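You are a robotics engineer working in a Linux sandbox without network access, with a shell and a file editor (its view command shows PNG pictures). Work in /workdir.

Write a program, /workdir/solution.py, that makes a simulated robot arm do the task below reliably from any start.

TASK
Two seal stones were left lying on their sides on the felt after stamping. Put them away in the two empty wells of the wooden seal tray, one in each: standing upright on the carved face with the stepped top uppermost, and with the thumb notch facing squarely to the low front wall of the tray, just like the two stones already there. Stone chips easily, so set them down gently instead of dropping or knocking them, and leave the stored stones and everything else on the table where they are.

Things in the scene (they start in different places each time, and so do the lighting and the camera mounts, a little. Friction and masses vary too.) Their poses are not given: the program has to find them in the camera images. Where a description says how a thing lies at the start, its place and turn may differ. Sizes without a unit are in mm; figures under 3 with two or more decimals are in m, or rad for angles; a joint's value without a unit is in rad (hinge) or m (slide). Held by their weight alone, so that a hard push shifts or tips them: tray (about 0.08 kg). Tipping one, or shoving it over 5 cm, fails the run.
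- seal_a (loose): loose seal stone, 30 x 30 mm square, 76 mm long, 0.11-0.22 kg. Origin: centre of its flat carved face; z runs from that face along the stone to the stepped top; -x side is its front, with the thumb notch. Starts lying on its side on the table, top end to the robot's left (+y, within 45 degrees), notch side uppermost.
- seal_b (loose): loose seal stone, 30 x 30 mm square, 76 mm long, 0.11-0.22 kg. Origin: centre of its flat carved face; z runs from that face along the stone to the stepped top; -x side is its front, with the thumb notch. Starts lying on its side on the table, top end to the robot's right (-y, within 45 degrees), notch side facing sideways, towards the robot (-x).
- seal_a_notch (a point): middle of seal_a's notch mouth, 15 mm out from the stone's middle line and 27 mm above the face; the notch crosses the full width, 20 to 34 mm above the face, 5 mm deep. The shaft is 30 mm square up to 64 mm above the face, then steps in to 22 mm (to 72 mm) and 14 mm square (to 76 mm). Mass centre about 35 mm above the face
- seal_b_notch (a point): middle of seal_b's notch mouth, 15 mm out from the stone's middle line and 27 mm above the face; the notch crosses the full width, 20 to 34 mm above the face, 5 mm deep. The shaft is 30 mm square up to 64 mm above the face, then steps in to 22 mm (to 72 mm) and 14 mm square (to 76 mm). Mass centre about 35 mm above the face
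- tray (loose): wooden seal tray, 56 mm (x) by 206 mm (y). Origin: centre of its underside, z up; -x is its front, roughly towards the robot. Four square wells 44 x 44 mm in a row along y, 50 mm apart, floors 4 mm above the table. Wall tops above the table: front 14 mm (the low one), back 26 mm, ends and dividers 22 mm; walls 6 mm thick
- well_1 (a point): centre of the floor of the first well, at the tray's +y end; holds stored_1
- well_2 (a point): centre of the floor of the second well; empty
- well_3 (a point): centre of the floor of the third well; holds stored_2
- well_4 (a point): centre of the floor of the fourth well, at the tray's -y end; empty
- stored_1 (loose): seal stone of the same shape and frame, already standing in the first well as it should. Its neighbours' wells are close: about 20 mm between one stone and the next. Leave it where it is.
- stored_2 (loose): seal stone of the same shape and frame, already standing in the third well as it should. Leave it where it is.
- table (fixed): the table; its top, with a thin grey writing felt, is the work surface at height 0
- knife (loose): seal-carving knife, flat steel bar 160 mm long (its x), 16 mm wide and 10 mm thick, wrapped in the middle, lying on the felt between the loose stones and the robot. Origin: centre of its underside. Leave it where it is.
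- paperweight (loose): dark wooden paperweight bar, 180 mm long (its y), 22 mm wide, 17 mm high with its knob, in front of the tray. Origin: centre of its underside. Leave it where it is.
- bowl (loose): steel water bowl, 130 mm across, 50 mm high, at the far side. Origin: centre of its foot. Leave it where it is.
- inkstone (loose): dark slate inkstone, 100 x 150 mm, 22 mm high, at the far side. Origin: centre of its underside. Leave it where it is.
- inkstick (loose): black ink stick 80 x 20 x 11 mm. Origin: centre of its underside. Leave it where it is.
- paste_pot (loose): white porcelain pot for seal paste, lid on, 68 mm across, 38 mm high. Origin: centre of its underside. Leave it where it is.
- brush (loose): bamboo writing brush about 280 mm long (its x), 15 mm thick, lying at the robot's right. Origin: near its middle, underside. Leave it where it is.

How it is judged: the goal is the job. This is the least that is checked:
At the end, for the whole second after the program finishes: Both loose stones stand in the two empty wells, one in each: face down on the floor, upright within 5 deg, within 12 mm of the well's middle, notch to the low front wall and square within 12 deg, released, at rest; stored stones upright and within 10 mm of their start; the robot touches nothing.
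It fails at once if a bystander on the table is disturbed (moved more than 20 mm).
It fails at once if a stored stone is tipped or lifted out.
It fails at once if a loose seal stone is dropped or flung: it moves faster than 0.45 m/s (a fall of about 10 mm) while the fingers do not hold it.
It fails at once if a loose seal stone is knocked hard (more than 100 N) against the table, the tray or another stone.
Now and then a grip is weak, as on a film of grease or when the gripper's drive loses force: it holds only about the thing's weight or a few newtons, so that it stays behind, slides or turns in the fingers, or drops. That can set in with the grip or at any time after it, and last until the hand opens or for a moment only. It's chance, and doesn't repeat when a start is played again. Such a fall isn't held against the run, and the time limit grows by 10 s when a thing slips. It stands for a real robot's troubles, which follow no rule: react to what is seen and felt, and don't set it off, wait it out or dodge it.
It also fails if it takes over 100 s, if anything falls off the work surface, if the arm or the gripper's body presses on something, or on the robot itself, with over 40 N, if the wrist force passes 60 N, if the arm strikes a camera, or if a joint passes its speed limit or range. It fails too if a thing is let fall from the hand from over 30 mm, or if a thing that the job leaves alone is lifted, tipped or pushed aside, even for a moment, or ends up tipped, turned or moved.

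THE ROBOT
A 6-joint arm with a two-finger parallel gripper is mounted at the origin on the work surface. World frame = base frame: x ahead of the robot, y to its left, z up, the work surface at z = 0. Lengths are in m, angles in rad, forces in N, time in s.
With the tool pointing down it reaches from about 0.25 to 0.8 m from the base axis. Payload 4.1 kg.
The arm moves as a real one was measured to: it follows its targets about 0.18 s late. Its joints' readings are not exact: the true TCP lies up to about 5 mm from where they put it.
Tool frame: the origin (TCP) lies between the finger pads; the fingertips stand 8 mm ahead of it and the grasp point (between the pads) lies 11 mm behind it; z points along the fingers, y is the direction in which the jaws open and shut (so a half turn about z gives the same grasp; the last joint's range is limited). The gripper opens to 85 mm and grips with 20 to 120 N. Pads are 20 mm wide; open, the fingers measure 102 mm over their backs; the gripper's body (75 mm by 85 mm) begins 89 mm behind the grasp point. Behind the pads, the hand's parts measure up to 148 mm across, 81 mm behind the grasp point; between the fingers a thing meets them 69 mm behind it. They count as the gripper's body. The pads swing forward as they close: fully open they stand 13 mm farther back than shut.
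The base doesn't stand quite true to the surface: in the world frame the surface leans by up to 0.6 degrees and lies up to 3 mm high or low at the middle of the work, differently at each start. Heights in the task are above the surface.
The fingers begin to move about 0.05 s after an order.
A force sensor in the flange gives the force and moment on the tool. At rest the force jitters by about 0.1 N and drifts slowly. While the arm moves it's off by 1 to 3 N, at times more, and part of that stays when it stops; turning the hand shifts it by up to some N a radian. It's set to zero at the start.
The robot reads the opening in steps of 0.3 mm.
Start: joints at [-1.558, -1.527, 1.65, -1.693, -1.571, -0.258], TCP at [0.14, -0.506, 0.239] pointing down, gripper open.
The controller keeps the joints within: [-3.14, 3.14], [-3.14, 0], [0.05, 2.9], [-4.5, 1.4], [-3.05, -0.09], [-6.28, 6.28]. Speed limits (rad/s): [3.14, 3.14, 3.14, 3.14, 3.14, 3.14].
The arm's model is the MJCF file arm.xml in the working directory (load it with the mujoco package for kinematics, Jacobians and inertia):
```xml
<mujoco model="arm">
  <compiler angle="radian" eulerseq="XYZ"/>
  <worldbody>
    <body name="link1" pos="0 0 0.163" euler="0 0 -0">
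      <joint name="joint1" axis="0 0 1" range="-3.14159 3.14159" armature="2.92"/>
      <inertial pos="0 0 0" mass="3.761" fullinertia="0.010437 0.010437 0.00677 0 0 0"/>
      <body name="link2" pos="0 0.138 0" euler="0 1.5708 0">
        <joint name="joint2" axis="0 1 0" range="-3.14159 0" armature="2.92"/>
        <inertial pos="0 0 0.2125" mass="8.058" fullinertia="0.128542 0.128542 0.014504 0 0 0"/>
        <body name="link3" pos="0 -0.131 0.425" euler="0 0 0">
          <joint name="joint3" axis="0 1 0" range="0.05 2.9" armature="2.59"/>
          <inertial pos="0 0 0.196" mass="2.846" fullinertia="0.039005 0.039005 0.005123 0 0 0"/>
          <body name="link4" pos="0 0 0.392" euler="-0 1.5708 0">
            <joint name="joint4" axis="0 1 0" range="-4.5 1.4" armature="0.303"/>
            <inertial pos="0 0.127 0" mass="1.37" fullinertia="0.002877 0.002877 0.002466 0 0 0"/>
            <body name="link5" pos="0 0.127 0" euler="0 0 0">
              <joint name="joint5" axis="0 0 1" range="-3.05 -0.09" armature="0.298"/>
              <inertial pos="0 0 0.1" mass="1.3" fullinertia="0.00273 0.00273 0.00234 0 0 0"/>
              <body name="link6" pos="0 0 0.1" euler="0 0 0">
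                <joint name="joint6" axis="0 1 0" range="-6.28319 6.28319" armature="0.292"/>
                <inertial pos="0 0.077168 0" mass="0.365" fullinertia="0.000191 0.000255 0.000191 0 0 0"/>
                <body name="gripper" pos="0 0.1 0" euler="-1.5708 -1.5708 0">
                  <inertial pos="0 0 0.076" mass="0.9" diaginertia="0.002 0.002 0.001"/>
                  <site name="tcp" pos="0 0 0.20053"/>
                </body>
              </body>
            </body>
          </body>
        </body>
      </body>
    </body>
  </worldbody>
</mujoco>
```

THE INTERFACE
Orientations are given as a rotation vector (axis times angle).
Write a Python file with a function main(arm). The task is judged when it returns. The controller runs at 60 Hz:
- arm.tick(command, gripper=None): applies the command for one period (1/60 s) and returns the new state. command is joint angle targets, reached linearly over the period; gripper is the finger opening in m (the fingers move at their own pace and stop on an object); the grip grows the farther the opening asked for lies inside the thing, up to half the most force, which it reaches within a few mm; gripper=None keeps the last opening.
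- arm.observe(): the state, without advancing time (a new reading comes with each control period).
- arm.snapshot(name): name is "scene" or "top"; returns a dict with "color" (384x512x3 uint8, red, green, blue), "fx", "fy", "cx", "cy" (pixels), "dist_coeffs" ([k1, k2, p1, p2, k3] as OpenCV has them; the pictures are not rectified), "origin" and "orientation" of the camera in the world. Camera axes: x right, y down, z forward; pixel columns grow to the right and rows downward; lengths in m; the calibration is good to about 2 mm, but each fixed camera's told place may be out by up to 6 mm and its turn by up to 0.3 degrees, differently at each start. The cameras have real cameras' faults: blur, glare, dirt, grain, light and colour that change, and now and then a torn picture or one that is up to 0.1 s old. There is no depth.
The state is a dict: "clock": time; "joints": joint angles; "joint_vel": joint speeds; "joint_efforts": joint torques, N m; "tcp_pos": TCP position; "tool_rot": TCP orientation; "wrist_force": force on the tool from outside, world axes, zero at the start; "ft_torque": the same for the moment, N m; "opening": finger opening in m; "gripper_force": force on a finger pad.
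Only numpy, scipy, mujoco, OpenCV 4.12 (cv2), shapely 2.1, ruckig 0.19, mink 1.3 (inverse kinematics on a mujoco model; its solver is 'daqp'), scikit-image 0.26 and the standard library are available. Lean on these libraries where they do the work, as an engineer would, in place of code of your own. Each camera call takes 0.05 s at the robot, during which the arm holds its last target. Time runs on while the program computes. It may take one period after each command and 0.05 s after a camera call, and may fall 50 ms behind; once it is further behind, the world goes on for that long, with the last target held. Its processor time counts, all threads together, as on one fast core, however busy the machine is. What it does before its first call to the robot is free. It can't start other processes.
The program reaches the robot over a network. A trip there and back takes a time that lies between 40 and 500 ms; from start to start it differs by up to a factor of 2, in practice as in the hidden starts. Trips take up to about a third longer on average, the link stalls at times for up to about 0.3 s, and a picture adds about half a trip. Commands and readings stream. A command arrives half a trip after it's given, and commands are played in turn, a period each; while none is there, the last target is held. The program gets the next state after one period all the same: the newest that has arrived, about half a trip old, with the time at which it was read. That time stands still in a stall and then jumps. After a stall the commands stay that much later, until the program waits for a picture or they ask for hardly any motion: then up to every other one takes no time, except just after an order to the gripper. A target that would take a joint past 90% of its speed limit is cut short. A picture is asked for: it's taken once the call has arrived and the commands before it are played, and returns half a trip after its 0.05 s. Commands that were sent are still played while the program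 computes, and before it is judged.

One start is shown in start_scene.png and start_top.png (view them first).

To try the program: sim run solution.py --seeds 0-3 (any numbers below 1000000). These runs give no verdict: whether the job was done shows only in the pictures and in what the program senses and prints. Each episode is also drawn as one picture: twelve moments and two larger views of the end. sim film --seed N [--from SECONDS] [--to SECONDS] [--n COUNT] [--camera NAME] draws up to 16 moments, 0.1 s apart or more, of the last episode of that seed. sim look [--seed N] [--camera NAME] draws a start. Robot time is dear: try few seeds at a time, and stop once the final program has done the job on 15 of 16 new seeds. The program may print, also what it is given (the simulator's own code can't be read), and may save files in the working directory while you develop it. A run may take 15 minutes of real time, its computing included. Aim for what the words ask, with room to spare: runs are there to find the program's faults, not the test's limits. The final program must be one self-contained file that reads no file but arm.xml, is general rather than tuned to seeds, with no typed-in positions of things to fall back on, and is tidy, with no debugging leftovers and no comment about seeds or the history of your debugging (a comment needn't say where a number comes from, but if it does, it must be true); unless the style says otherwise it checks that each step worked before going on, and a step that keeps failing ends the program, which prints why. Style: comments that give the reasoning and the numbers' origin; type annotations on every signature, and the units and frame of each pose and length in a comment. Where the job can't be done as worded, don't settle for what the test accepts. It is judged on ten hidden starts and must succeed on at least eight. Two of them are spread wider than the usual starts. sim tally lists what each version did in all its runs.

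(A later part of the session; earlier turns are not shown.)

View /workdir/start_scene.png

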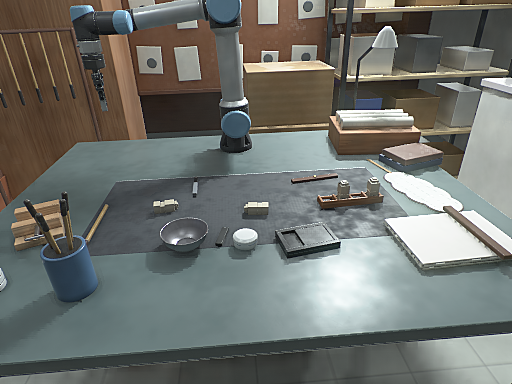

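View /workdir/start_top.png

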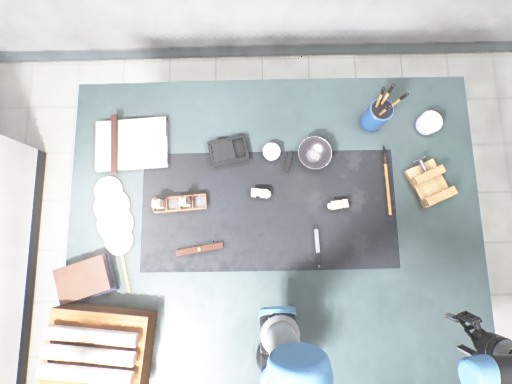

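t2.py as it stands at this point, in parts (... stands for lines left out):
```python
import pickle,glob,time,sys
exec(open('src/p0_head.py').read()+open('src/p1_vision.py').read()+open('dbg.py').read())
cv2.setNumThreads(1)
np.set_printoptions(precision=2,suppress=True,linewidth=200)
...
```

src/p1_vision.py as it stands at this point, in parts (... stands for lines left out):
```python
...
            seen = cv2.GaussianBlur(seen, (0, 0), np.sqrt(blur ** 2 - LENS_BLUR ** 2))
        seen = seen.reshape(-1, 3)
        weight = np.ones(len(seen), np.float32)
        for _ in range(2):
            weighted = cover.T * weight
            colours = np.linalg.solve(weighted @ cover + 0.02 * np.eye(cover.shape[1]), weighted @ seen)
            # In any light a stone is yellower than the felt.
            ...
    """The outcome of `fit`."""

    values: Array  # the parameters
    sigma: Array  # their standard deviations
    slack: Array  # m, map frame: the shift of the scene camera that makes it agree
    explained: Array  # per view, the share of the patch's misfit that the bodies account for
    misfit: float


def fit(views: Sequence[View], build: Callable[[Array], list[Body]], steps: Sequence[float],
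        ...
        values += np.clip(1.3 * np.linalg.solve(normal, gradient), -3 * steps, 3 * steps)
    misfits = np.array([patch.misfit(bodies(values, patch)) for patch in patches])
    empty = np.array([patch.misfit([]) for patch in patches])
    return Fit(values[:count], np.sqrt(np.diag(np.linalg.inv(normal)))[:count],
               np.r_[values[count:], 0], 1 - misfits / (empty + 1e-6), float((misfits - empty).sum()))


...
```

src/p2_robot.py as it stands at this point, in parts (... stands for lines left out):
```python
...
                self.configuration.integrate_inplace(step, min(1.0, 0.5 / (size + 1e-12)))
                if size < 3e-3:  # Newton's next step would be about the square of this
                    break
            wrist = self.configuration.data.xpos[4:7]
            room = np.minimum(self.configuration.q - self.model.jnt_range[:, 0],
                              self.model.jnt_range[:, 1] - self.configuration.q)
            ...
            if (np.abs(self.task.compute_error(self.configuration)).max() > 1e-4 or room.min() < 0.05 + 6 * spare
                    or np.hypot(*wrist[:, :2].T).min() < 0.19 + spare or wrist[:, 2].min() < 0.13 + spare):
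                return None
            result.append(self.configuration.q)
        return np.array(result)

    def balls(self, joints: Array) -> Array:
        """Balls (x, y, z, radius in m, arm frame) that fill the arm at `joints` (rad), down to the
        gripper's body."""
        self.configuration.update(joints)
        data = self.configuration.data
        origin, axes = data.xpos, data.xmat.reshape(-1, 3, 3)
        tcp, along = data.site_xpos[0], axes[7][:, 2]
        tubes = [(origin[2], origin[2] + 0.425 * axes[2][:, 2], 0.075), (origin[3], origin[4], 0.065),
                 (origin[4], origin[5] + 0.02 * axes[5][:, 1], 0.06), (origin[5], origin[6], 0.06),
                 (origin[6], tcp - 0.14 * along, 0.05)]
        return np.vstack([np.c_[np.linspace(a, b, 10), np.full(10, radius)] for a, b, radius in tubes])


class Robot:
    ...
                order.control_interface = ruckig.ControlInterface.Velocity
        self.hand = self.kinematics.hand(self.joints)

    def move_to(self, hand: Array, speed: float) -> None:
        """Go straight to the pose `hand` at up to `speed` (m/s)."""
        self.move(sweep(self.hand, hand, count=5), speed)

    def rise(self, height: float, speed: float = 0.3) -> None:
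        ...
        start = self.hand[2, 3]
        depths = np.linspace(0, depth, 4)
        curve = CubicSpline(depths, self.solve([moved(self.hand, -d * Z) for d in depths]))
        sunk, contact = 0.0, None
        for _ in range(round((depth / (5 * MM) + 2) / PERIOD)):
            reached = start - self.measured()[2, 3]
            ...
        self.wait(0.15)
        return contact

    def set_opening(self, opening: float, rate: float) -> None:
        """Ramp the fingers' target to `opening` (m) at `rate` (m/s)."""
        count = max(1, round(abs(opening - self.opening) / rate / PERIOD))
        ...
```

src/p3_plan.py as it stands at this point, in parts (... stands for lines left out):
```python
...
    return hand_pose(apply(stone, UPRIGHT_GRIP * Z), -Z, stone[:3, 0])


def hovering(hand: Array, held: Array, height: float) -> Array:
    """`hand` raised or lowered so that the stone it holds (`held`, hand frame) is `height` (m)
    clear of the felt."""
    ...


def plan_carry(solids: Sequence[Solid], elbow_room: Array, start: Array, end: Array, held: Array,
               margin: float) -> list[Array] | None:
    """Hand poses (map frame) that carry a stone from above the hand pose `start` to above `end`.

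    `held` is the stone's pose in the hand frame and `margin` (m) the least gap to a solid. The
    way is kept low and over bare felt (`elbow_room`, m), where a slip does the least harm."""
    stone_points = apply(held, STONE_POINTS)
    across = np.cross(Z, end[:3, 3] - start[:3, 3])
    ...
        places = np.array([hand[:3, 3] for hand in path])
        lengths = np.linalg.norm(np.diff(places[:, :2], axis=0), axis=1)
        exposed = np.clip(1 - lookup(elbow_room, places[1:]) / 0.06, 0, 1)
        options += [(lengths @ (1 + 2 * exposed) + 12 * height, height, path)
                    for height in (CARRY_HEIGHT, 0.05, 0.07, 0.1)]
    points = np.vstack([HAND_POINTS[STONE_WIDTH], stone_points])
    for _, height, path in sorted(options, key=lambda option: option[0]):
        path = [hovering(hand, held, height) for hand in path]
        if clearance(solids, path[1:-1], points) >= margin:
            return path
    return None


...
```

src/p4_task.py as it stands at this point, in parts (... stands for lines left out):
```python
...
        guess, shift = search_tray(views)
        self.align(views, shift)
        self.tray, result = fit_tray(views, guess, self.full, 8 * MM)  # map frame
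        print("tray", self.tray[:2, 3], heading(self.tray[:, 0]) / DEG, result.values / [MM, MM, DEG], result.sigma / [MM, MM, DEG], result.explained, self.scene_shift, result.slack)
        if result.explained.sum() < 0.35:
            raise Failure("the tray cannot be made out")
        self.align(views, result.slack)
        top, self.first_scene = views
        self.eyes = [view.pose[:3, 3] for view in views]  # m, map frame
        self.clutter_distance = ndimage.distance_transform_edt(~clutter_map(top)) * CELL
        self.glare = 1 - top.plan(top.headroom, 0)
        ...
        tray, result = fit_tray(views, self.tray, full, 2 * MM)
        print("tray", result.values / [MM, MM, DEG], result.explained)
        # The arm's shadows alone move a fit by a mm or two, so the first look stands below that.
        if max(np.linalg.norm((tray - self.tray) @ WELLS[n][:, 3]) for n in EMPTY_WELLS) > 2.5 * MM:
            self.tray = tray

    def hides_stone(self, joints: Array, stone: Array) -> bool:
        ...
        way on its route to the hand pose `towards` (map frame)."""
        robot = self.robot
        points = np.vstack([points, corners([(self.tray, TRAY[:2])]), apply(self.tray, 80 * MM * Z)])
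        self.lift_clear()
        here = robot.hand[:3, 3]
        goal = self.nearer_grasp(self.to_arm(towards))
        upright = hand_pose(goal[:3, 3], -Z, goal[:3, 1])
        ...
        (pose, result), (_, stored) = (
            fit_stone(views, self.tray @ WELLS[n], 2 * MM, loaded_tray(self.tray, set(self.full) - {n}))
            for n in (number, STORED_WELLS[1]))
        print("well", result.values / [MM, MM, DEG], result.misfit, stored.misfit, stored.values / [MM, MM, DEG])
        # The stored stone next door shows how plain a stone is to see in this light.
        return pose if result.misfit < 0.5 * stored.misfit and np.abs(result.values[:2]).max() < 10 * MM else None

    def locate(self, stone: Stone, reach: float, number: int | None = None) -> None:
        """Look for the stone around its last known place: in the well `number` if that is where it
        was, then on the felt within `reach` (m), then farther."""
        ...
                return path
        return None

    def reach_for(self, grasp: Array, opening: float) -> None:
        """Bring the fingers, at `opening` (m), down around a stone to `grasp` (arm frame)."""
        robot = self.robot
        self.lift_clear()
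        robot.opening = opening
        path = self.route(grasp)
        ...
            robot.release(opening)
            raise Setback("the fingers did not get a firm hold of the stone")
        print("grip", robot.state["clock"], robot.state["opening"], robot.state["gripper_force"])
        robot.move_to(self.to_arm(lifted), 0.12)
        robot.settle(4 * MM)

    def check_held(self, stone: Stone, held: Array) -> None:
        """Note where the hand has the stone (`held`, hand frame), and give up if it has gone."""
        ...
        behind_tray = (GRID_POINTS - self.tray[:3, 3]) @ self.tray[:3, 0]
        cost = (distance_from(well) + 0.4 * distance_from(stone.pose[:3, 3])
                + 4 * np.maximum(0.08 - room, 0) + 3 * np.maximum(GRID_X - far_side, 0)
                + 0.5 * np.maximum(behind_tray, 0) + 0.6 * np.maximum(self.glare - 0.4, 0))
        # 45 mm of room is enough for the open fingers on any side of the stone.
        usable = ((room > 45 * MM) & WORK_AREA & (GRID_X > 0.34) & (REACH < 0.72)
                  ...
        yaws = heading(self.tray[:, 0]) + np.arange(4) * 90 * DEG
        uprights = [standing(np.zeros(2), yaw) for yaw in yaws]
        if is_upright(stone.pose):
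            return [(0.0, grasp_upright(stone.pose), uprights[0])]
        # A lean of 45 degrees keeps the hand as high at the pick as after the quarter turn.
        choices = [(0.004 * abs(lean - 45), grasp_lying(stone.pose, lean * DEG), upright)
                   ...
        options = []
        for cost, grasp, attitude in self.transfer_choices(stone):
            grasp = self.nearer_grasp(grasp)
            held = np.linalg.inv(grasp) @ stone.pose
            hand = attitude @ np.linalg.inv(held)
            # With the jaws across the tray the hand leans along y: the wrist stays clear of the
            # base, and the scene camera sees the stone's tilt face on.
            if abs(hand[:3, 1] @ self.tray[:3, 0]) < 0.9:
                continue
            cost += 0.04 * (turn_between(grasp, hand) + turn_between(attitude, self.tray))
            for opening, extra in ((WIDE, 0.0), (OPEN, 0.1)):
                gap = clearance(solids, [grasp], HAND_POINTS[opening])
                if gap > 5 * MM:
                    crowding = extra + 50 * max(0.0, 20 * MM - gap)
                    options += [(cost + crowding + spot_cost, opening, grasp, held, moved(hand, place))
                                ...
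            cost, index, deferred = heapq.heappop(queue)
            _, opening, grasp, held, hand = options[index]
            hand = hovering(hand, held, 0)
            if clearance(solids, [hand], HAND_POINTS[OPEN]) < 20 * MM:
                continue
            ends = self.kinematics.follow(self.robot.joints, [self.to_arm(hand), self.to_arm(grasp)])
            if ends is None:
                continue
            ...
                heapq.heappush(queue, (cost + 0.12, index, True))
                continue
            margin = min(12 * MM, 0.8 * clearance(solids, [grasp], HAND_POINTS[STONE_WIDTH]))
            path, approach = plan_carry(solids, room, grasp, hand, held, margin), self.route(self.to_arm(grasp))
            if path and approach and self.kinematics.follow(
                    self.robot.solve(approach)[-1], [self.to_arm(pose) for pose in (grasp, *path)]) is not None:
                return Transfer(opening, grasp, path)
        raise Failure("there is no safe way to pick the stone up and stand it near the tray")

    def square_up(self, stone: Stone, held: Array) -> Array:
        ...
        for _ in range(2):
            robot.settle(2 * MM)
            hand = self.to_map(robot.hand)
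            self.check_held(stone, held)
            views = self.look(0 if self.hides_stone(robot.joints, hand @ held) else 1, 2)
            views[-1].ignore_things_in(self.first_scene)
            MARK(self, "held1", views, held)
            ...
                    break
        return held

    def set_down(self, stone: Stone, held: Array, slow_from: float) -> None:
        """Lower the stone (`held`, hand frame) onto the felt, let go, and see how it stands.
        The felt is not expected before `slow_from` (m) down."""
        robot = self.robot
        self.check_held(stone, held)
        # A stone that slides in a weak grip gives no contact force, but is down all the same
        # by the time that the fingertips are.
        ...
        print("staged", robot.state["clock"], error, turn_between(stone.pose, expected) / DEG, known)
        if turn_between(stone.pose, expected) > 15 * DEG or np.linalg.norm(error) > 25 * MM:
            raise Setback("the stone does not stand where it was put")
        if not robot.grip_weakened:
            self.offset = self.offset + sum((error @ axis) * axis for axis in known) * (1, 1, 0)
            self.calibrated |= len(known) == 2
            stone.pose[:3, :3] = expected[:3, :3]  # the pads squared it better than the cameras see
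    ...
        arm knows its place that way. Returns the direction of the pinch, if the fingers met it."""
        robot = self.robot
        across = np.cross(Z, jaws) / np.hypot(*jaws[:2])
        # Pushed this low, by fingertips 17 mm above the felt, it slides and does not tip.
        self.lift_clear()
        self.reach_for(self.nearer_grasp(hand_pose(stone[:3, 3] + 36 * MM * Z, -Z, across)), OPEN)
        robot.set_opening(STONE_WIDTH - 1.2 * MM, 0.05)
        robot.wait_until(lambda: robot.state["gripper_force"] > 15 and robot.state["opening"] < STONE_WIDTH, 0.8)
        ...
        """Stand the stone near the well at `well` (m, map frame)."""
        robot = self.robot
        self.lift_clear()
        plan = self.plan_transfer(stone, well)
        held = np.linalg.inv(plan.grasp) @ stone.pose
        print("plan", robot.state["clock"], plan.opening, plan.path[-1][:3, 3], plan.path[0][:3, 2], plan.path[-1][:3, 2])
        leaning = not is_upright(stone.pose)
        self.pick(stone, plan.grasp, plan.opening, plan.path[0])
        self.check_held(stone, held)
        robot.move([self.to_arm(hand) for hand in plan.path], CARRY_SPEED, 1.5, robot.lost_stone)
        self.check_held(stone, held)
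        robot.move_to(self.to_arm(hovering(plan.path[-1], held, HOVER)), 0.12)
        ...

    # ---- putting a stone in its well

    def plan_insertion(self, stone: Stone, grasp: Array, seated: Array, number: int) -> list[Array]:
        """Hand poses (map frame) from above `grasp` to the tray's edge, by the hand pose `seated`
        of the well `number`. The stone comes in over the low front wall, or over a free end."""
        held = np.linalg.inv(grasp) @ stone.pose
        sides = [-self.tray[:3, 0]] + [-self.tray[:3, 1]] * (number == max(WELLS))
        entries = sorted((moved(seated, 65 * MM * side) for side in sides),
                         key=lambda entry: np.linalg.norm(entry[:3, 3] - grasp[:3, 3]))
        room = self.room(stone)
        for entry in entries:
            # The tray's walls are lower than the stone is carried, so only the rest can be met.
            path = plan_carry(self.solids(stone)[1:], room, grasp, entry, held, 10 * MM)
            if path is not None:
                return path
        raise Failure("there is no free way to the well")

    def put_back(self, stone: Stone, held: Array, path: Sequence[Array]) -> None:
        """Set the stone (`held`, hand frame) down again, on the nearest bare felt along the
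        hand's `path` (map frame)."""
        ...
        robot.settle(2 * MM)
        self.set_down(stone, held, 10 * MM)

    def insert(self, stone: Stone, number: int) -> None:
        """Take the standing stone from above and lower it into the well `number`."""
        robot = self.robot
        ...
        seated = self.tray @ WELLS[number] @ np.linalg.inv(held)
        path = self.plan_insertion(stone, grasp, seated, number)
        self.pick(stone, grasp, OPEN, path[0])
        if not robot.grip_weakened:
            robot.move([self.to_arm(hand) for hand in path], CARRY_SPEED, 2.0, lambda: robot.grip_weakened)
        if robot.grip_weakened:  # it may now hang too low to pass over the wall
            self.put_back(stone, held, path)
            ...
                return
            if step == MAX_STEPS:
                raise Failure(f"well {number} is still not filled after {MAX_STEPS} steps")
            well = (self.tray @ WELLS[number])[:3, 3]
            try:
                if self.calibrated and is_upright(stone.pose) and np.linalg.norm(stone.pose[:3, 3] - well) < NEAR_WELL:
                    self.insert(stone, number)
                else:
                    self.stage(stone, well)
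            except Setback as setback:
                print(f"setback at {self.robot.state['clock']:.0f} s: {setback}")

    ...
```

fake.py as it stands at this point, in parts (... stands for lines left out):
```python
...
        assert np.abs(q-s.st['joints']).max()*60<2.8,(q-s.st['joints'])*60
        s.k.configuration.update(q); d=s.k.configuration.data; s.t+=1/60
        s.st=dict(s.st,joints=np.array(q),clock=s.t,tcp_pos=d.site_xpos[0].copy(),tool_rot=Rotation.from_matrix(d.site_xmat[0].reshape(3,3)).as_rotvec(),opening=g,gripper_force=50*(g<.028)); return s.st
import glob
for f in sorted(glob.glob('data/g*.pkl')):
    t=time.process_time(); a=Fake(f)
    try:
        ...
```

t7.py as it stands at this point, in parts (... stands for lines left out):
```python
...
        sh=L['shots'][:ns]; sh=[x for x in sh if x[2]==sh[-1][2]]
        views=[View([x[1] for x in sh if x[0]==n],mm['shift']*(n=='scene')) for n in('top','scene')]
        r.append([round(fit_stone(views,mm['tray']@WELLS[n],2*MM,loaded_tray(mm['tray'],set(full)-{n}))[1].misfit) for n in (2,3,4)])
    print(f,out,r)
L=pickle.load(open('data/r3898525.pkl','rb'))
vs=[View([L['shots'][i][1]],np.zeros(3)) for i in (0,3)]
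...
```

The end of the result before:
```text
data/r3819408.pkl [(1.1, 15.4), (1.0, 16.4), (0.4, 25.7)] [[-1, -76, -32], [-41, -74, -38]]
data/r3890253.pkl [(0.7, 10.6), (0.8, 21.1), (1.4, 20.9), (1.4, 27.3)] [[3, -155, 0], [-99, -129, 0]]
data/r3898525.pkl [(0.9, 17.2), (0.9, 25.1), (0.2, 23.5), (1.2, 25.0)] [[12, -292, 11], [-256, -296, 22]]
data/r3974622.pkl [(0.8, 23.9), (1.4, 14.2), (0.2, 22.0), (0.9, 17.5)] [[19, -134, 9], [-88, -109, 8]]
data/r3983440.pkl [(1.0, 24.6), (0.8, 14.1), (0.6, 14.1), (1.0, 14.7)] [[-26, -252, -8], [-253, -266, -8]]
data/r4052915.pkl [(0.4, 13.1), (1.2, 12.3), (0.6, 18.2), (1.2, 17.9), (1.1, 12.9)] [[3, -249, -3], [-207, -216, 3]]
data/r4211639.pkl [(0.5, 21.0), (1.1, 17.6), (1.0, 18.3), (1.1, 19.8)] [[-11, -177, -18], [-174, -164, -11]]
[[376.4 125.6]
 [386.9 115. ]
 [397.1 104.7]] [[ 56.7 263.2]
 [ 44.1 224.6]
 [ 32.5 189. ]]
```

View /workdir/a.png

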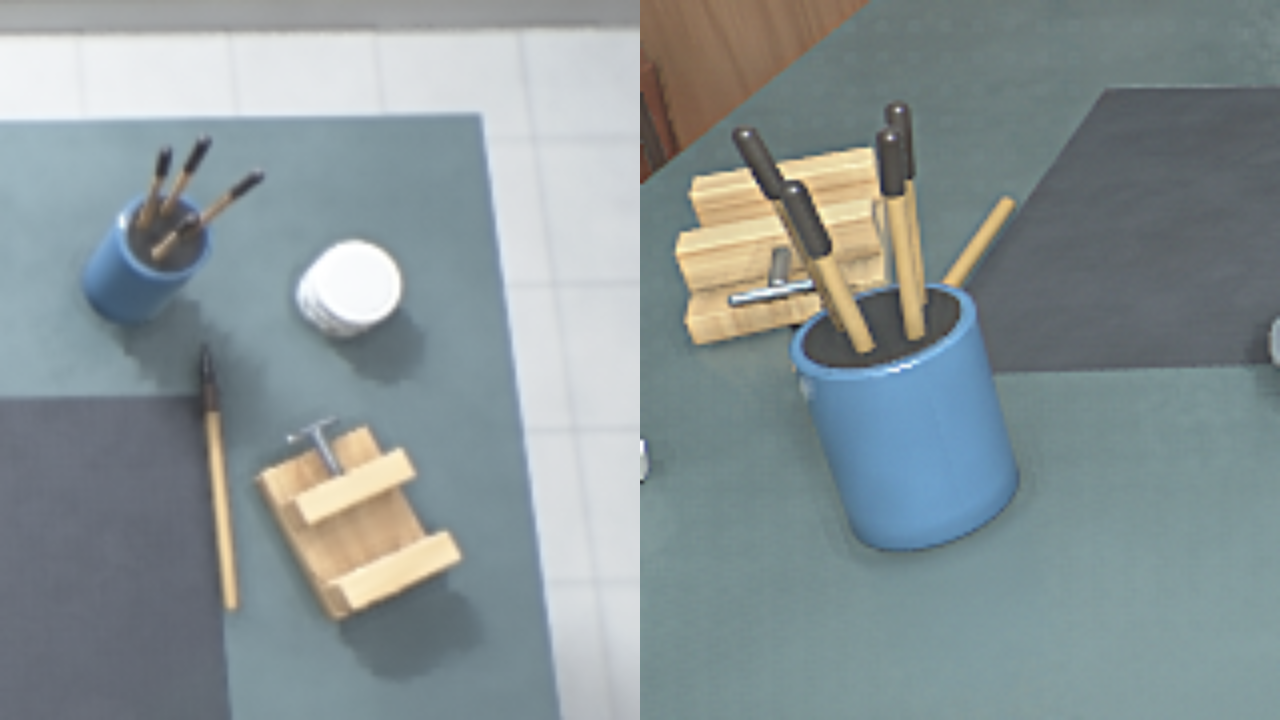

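```bash
cd /workdir; python - <<'E'
def load(f):
    global s,fn
    fn=f; s=open(f).read()
def save(): open(fn,'w').write(s)
def rep(a,b):
    global s
    assert a in s,a
    s=s.replace(a,b)
def between(a,b,new):
    global s
    i=s.index(a); j=s.index(b,i); s=s[:i]+new+s[j:]

load('src/p1_vision.py')
rep('''    misfit: float
''','''    misfit: float  # the misfit with the bodies minus that without: the more negative the better
    shine: float  # grey levels by which a stone's end faces outshine the ground, mean of the views
''')
rep('''    return Fit(values[:count], np.sqrt(np.diag(np.linalg.inv(normal)))[:count],
               np.r_[values[count:], 0], 1 - misfits / (empty + 1e-6), float((misfits - empty).sum()))''',
'''    shine = np.mean([patch.compare(bodies(values, patch), LENS_BLUR)[1][3 * STONE_SKIN + 2, 0] for patch in patches])
    return Fit(values[:count], np.r_[values[count:], 0], 1 - misfits / (empty + 1e-6),
               float((misfits - empty).sum()), float(shine))''')
rep("    sigma: Array  # their standard deviations\n","")
save()

load('src/p2_robot.py')
between("            wrist = self.configuration.data.xpos[4:7]","            result.append(",'''            joints = self.configuration.q
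            room = np.minimum(joints - self.model.jnt_range[:, 0], self.model.jnt_range[:, 1] - joints)
            if (np.abs(self.task.compute_error(self.configuration)).max() > 1e-4
                    or room.min() < 0.05 + 6 * spare or self.own_gap(joints) < 0.02 + spare):
                return None
''')
rep("result.append(self.configuration.q)","result.append(joints)")
rep('''        return np.vstack([np.c_[np.linspace(a, b, 10), np.full(10, radius)] for a, b, radius in tubes])
''','''        shares = np.linspace(0, 1, 10)[:, None]
        return np.vstack([np.c_[a + shares * (b - a), np.full(10, radius)] for a, b, radius in tubes])

    def own_gap(self, joints: Array) -> float:
        """Least gap (m) at `joints` (rad) from the wrist and hand to the base and the upper arm,
        or from the wrist to the height of a stored stone."""
        balls = self.balls(joints)
        near, far = balls[:20, None], balls[30:]
        gaps = np.linalg.norm(near[..., :3] - far[:, :3], axis=2) - near[..., 3] - far[:, 3]
        # Twenty of the margin's mm are given back on the heights, which are well known.
        return min(gaps.min(), (far[:20, 2] - far[:20, 3]).min() - 80 * MM + 20 * MM)
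''')
rep('''        """Balls (x, y, z, radius in m, arm frame) that fill the arm at `joints` (rad), down to the
        gripper's body."""''','''        """Balls (x, y, z, radius in m, arm frame) that fill the arm at `joints` (rad): ten each for
        base, upper arm, forearm, two wrist links and the gripper's body, of estimated thickness."""''')
rep('''        tubes = [(origin[2], origin[2] + 0.425 * axes[2][:, 2], 0.075), (origin[3], origin[4], 0.065),
''','''        tubes = [(origin[0], origin[1], 0.08), (origin[2], origin[2] + 0.425 * axes[2][:, 2], 0.07),
                 (origin[3], origin[4], 0.065),
''')
between("        sunk, contact = 0.0, None","    def set_opening",'''        sunk = 0.0
        for _ in range(round((depth / (3 * MM) + 3) / PERIOD)):
            reached = start - self.measured()[2, 3]
            # Slow motion was seen to put the reading off by up to 1.4 N.
            touching = self.state["wrist_force"][2] - baseline > 3.5
            if touching:
                # The target has run ahead by the delay; taking that back takes the load off.
                sunk = min(sunk, reached + 0.3 * MM)
            else:
                # The target never leads the reading by more than 0.45 s of travel, about the usual
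                # delay, so a stalled link cannot drive the stone far into whatever it meets.
                speed = 13 * MM if sunk < slow_from else 7 * MM
                sunk = min(sunk + speed * PERIOD, depth, max(sunk, reached + 0.45 * speed))
            self.joints = curve(sunk)
            if touching:
                # In a true contact the commands under way raise the force further, to 10 N or more.
                loads = [self.wait(3 * PERIOD)[2] - baseline for _ in range(5)]
                touching = max(loads) > 6 or min(loads) > 3
            if touching or reached > depth - 0.3 * MM:
                self.hand = self.kinematics.hand(self.joints)
                return reached if touching else None
            self.tick()
        raise Failure("the arm does not sink as it is told")

''')
rep('''    def move_to(self, hand: Array, speed: float) -> None:
        """Go straight to the pose `hand` at up to `speed` (m/s)."""
        self.move(sweep(self.hand, hand, count=5), speed)''','''    def move_to(self, hand: Array, speed: float, stop_if: Callable[[], bool] | None = None) -> None:
        """Go straight to the pose `hand` at up to `speed` (m/s), unless `stop_if` comes true."""
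        self.move(sweep(self.hand, hand, count=5), speed, stop_if=stop_if)''')
save()

load('src/p3_plan.py')
rep('''               margin: float) -> list[Array] | None:''','''               margin: float, reachable: Callable[[list[Array]], bool]) -> list[Array] | None:''')
rep('''    `held` is the stone's pose in the hand frame and `margin` (m) the least gap to a solid. The
    way is kept low and over bare felt (`elbow_room`, m), where a slip does the least harm."""''','''    `held` is the stone's pose in the hand frame, `margin` (m) the least gap to a solid, and
    `reachable` tells whether the arm can follow a way. The way is kept low and over bare felt
    (`elbow_room`, m), where a slip does the least harm."""''')
rep('''    for _, height, path in sorted(options, key=lambda option: option[0]):
        path = [hovering(hand, held, height) for hand in path]
        if clearance(solids, path[1:-1], points) >= margin:
            return path
''','''    out_of_reach = set()
    for _, bend, height, path in sorted(options, key=lambda option: option[0]):
        if bend in out_of_reach:  # a few cm of height would not change that
            continue
        path = [hovering(hand, held, height) for hand in path]
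        if clearance(solids, path[1:-1], points) >= margin:
            if reachable(path):
                return path
            out_of_reach.add(bend)
''')
rep("12 * height, height, path)","12 * height, bend, height, path)")
rep('''def hovering(''','''def grasp_low(stone: Array, jaws: Array) -> Array:
    """Hand pose straight above a standing stone, in the frame of its pose `stone`, with the jaws
    along `jaws`. The fingertips are 17 mm above the felt, where a push slides it without tipping."""
    return hand_pose(stone[:3, 3] + 36 * MM * Z, -Z, jaws)


def hovering(''')
save()

load('src/p4_task.py')
rep(", result.sigma / [MM, MM, DEG]","")
rep('''        self.align(views, result.slack)
''','''        self.align(views, result.slack)
        self.tray_plainness = result.explained.sum()
''')
rep('''        if max(np.linalg.norm((tray - self.tray) @ WELLS[n][:, 3]) for n in EMPTY_WELLS) > 2.5 * MM:
''','''        shift = max(np.linalg.norm((tray - self.tray) @ WELLS[n][:, 3]) for n in EMPTY_WELLS)
        if shift > 2.5 * MM and result.explained.sum() > 0.8 * self.tray_plainness:
''')
between('        print("well"',"    def locate",'''        print("well", result.values / [MM, MM, DEG], result.misfit, stored.misfit, result.shine, stored.shine, stored.values / [MM, MM, DEG])
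        # The stored stone next door shows how plain and how bright a stone is in this light.
        present = result.misfit < 0.25 * stored.misfit and result.shine > 0.3 * stored.shine
        return pose if present and np.abs(result.values[:2]).max() < 10 * MM else None

''')
rep('''        robot.move_to(self.to_arm(lifted), 0.12)
        robot.settle(4 * MM)
''','''        held = np.linalg.inv(grasp) @ stone.pose
        robot.move_to(self.to_arm(lifted), 0.12, lambda: robot.grip_weakened)
        robot.settle(4 * MM)
        self.check_held(stone, held)
        if robot.grip_weakened:
            # The place it came from is free, and no trip with a failing grip is shorter.
            robot.touch_down(max(robot.hand[2, 3] - self.to_arm(grasp)[2, 3], 1 * MM), 0.1)
            robot.release(opening)
            raise Setback("the grip weakened as the stone was lifted")
''')
rep('''        self.check_held(stone, held)
        robot.move([self.to_arm(hand) for hand in plan.path]''','''        robot.move([self.to_arm(hand) for hand in plan.path]''')
rep('''        if not robot.grip_weakened:
            robot.move([self.to_arm(hand) for hand in path], CARRY_SPEED, 2.0, lambda: robot.grip_weakened)''','''        robot.move([self.to_arm(hand) for hand in path], CARRY_SPEED, 2.0, lambda: robot.grip_weakened)''')
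rep("0.6 * np.maximum(self.glare - 0.4, 0)","0.8 * np.maximum(self.glare - 0.6, 0)")
rep('''            return [(0.0, grasp_upright(stone.pose), uprights[0])]''','''            sideways = stone.pose @ pose_of(rotvec=90 * DEG * Z)
            return [(0.0, grasp_upright(pose), upright) for pose in (stone.pose, sideways) for upright in uprights]''')
rep('''            if clearance(solids, [hand], HAND_POINTS[OPEN]) < 20 * MM:
                continue
''','''            regrips = [grasp_low(hand @ held, jaws) for jaws in self.tray[:3, :2].T]
            if clearance(solids, [hand, *regrips], HAND_POINTS[OPEN]) < 18 * MM:
                continue
''')
between("            path, approach = plan_carry(","        raise Failure(\"there is no safe",'''            path = self.carry_from(grasp, hand, held, solids, room, margin)
            if path is not None:
                return Transfer(opening, grasp, path)
''')
rep('''    def reach_for(''','''    def carry_from(self, grasp: Array, end: Array, held: Array, solids: Sequence[Solid], room: Array,
                   margin: float) -> list[Array] | None:
        """`plan_carry` (map frame) for the arm as it will be when the raised hand has gone to `grasp`."""
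        approach = self.route(self.to_arm(grasp))
        if approach is None:
            return None
        joints = self.robot.solve(approach)[-1]

        def reachable(path: list[Array]) -> bool:
            """Every other pose is enough to tell."""
            return self.kinematics.follow(joints, [self.to_arm(hand) for hand in (grasp, *path[::2], end)]) is not None

        return plan_carry(solids, room, grasp, end, held, margin, reachable)

    def reach_for(''')
rep("plan_carry(self.solids(stone)[1:], room, grasp, entry, held, 10 * MM)","self.carry_from(grasp, entry, held, self.solids(stone)[1:], room, 10 * MM)")
rep('''        # Pushed this low, by fingertips 17 mm above the felt, it slides and does not tip.
        self.lift_clear()
        self.reach_for(self.nearer_grasp(hand_pose(stone[:3, 3] + 36 * MM * Z, -Z, across)), OPEN)''','''        self.reach_for(self.nearer_grasp(grasp_low(stone, across)), OPEN)''')
between("        for _ in range(2):\n            robot.settle(2 * MM)","    def set_down",'''        claimed = None
        for _ in range(4):
            robot.settle(2 * MM)
            hand = self.to_map(robot.hand)
            self.check_held(stone, held)
            views = self.look(0 if self.hides_stone(robot.joints, hand @ held) else 1, 2)
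            views[-1].ignore_things_in(self.first_scene)
            MARK(self, "held1", views, held)
            seen, turn = fit_in_hand(views, hand, held, robot.grip_weakened)
            # A stone rights itself from up to 23 degrees, so half of that is harmless.
            if abs(turn) < 12 * DEG:
                break
            # One bad picture must not tilt a good stone, so a second look has to agree.
            if claimed is not None and abs(turn - claimed) < 15 * DEG:
                print(f"the stone has turned {turn / DEG:.0f} degrees in the fingers")
                held, claimed = seen, None
                self.level(stone, held)
            else:
                claimed = turn
        return held

    def level(self, stone: Stone, held: Array) -> None:
        """Turn the hand about its jaw axis until the stone (`held`, hand frame) is upright, or
        failing that lies level, still above the felt."""
        robot = self.robot
        hand = self.to_map(robot.hand)
        axis, jaws = (hand @ held)[:3, 2], hand[:3, 1]
        tilt = np.arctan2(np.cross(axis, Z) @ jaws, axis[2])
        for quarter in (0, 1, -1):
            landed = hovering(moved(hand, np.zeros(3), (tilt + quarter * 90 * DEG) * jaws), held, 0)
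            path = [hovering(pose, held, CARRY_HEIGHT) for pose in sweep(hand, landed)]
            if (-landed[2, 2] > np.cos(65 * DEG) and tip_height(landed) > 4 * MM
                    and clearance(self.solids(stone), [*path, landed], HAND_POINTS[OPEN]) > 10 * MM
                    and self.kinematics.follow(robot.joints, [*map(self.to_arm, (*path, landed))], 0.005) is not None):
                robot.move_to(self.to_arm(path[0]), 0.1)
                robot.move([self.to_arm(pose) for pose in path], 0.1, 1.0)
                return

''')
between("    def plan_insertion","    def put_back",'''    def plan_insertion(self, stone: Stone, number: int) -> Transfer | None:
        """The way from the stone to the tray's edge by the well `number`, if the stone is ready to
        go in. It comes in over the low front wall, or over a free end."""
        well = self.tray @ WELLS[number]
        if not (self.calibrated and is_upright(stone.pose) and np.linalg.norm((well - stone.pose)[:, 3]) < NEAR_WELL):
            return None
        grasp = self.nearer_grasp(grasp_upright(stone.pose))
        solids, room = self.solids(stone), self.room(stone)
        if clearance(solids, [grasp], HAND_POINTS[OPEN]) < 8 * MM:
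            return None
        held = np.linalg.inv(grasp) @ stone.pose
        sides = [-well[:3, 0], -well[:3, 1]] if number == max(WELLS) else [-well[:3, 0]]
        entries = [moved(well @ np.linalg.inv(held), 65 * MM * side) for side in sides]
        for entry in sorted(entries, key=lambda pose: np.linalg.norm((pose - grasp)[:, 3])):
            # The tray's walls are lower than the stone is carried, so only the rest can be met.
            path = self.carry_from(grasp, entry, held, solids[1:], room, 10 * MM)
            if path is not None:
                return Transfer(OPEN, grasp, path)
        return None

''')
between("    def insert(","        robot.move([self.to_arm(hand) for hand in path], CARRY_SPEED, 2.0",'''    def insert(self, stone: Stone, number: int, plan: Transfer) -> None:
        """Take the standing stone from above and lower it into the well `number`."""
        robot, path = self.robot, plan.path
        held = np.linalg.inv(plan.grasp) @ stone.pose
        seated = self.tray @ WELLS[number] @ np.linalg.inv(held)
        self.pick(stone, plan.grasp, plan.opening, path[0])
''')
between("            well = (self.tray @ WELLS[number])[:3, 3]\n            try:","            except Setback",'''            self.lift_clear()
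            plan = self.plan_insertion(stone, number)
            try:
                if plan is None:
                    self.stage(stone, (self.tray @ WELLS[number])[:3, 3])
                else:
                    self.insert(stone, number, plan)
''')
rep('''        self.lift_clear()
        plan = self.plan_transfer''','''        plan = self.plan_transfer''')
save()
E
cat src/p[0-4]*.py src/spy.py > dev.py
sed -i 's/r.append(\[round(fit_stone(\(.*\))\[1\].misfit) for n in (2,3,4)\])/r.append([(round(x.misfit),round(x.shine)) for x in [fit_stone(\1)[1] for n in (2,3,4)]])/; s/print(f,out,r)/print(f,r)/' t7.py; OMP_NUM_THREADS=1 python t7.py
cat > t8.py <<'E'
import pickle,sys,time,glob,io,contextlib
exec(open('fake.py').read().split('import glob')[0])
cv2.setNumThreads(1)
rng=np.random.default_rng(int(sys.argv[1])); f=sorted(glob.glob('data/g*.pkl'))[int(sys.argv[1])]
a=Fake(f)
with contextlib.redirect_stdout(io.StringIO()): job=Job(a,Kinematics())
c0=clutter_map(View(a.d['top'][:3],np.zeros(3)))
loc=(GRID_POINTS-job.tray[:3,3])@job.tray[:3,:3]; c0&=~((abs(loc[...,0])<.08)&(abs(loc[...,1])<.14))
for s_ in job.stones: c0&=distance_from(s_.pose[:3,3])>.1
job.clutter_distance=ndimage.distance_transform_edt(~c0)*CELL
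bad=flat=0;ts=[]
for it in range(int(sys.argv[3])):
    job.tray=standing((rng.uniform(.33,.65),rng.uniform(.17,.44)),rng.uniform(-25,25)*DEG); job.full=[1,3]
    job.stones=[]
    while len(job.stones)<2:
        if sys.argv[2]=='drop':
            p=lying((rng.uniform(.3,.66),rng.uniform(-.3,.4)),rng.uniform(0,6.28),rng.integers(4))
        else:
            k=len(job.stones); p=lying((rng.uniform(.36,.7),rng.uniform(-.43,.12)),(90+180*k+rng.uniform(-50,50))*DEG,k)
        if clearance(job.solids(None),[p],STONE_POINTS)>.025: job.stones.append(Stone(p,400))
    job.stones.sort(key=lambda stone: np.linalg.norm(stone.pose[:3, 3] - job.tray[:3, 3]))
    for n,st in zip((2,4),list(job.stones)):
        desc=(job.tray[:2,3].round(2),round(heading(job.tray[:,0])/DEG),n,apply(st.pose,STONE_MIDDLE)[:2].round(2),round(heading(st.pose[:,2])/DEG))
        job.calibrated=False
        try:
            for k in range(3):
                t=time.process_time(); job.robot.joints=a.d['state']['joints'].copy(); job.robot.hand=job.kinematics.hand(job.robot.joints)
                pl=job.plan_insertion(st,n)
                if pl: break
                p=job.plan_transfer(st,(job.tray@WELLS[n])[:3,3]); ts.append(time.process_time()-t)
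                if ts[-1]>3: print('slow',desc,ts[-1])
                held=np.linalg.inv(p.grasp)@st.pose; st.pose=hovering(p.path[-1],held,0)@held; job.calibrated=True
                if not is_upright(st.pose): flat+=1; print('flat',desc)
                job.robot.hand=moved(p.path[-1],.07*Z); job.robot.joints=job.kinematics.follow(job.robot.joints,[job.robot.hand],0)[0]
                a.st=dict(a.st,joints=job.robot.joints); pk=st.pose[:3,3]
                job.park_and_look(pk+.04*np.array([X,-X,Y,-Y,Z]),grasp_upright(standing(pk,0)))
            else: print('noinsert',desc,st.pose[:2,3]); bad+=1
        except Failure as e: print(desc,e,round(time.process_time()-t,1)); bad+=1
        job.stones.remove(st); job.full.append(n)
print('bad',bad,'flat',flat,np.percentile(ts,[50,90,100]))
E
export OMP_NUM_THREADS=1 OPENBLAS_NUM_THREADS=1; for i in 0 1 2 3; do python t8.py $i start 30 > o$i.txt 2>&1 & done; wait; cat o[0-3].txt
```

```text
data/r3819408.pkl [[(-1, 5), (-76, 143), (-32, 3)], [(-41, 133), (-74, 140), (-38, 6)]]
data/r3890253.pkl [[(3, 28), (-155, 140), (0, 3)], [(-99, 128), (-129, 144), (0, 7)]]
data/r3898525.pkl [[(12, 6), (-292, 136), (11, -10)], [(-256, 129), (-296, 134), (22, -9)]]
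data/r3974622.pkl [[(19, -4), (-134, 108), (9, -3)], [(-88, 107), (-109, 108), (8, -5)]]
data/r3983440.pkl [[(-26, -4), (-252, 160), (-8, 7)], [(-253, 154), (-266, 159), (-8, 5)]]
data/r4052915.pkl [[(3, 0), (-249, 156), (-3, 8)], [(-207, 141), (-216, 141), (3, 4)]]
data/r4211639.pkl [[(-11, 38), (-177, 140), (-18, 37)], [(-174, 144), (-164, 135), (-11, 33)]]
[[376.4 125.6]
 [386.9 115. ]
 [397.1 104.7]] [[ 56.7 263.2]
 [ 44.1 224.6]
 [ 32.5 189. ]]
bad 0 flat 0 [0.224  0.3634 0.8318]
(array([0.34, 0.35]), 21, 4, array([ 0.64, -0.4 ]), -57) there is no safe way to pick the stone up and stand it near the tray 4.8
(array([0.57, 0.29]), -15, 2, array([ 0.7 , -0.29]), -55) there is no safe way to pick the stone up and stand it near the tray 10.5
bad 2 flat 0 [0.2241 0.2916 1.2539]
(array([0.59, 0.32]), 15, 4, array([ 0.69, -0.41]), -52) there is no safe way to pick the stone up and stand it near the tray 4.5
(array([0.64, 0.17]), 14, 4, array([ 0.61, -0.41]), -70) there is no safe way to pick the stone up and stand it near the tray 8.1
bad 2 flat 0 [0.2326 0.2846 0.6401]
(array([0.64, 0.25]), -9, 4, array([ 0.62, -0.41]), -69) there is no safe way to pick the stone up and stand it near the tray 7.6
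(array([0.39, 0.37]), 13, 4, array([ 0.65, -0.34]), -44) there is no safe way to pick the stone up and stand it near the tray 8.2
(array([0.63, 0.22]), -18, 2, array([0.36, 0.04]), 139) there is no safe way to pick the stone up and stand it near the tray 4.1
(array([0.49, 0.33]), 3, 4, array([ 0.67, -0.42]), -74) there is no safe way to pick the stone up and stand it near the tray 4.2
bad 4 flat 0 [0.223  0.3701 1.1281]
```

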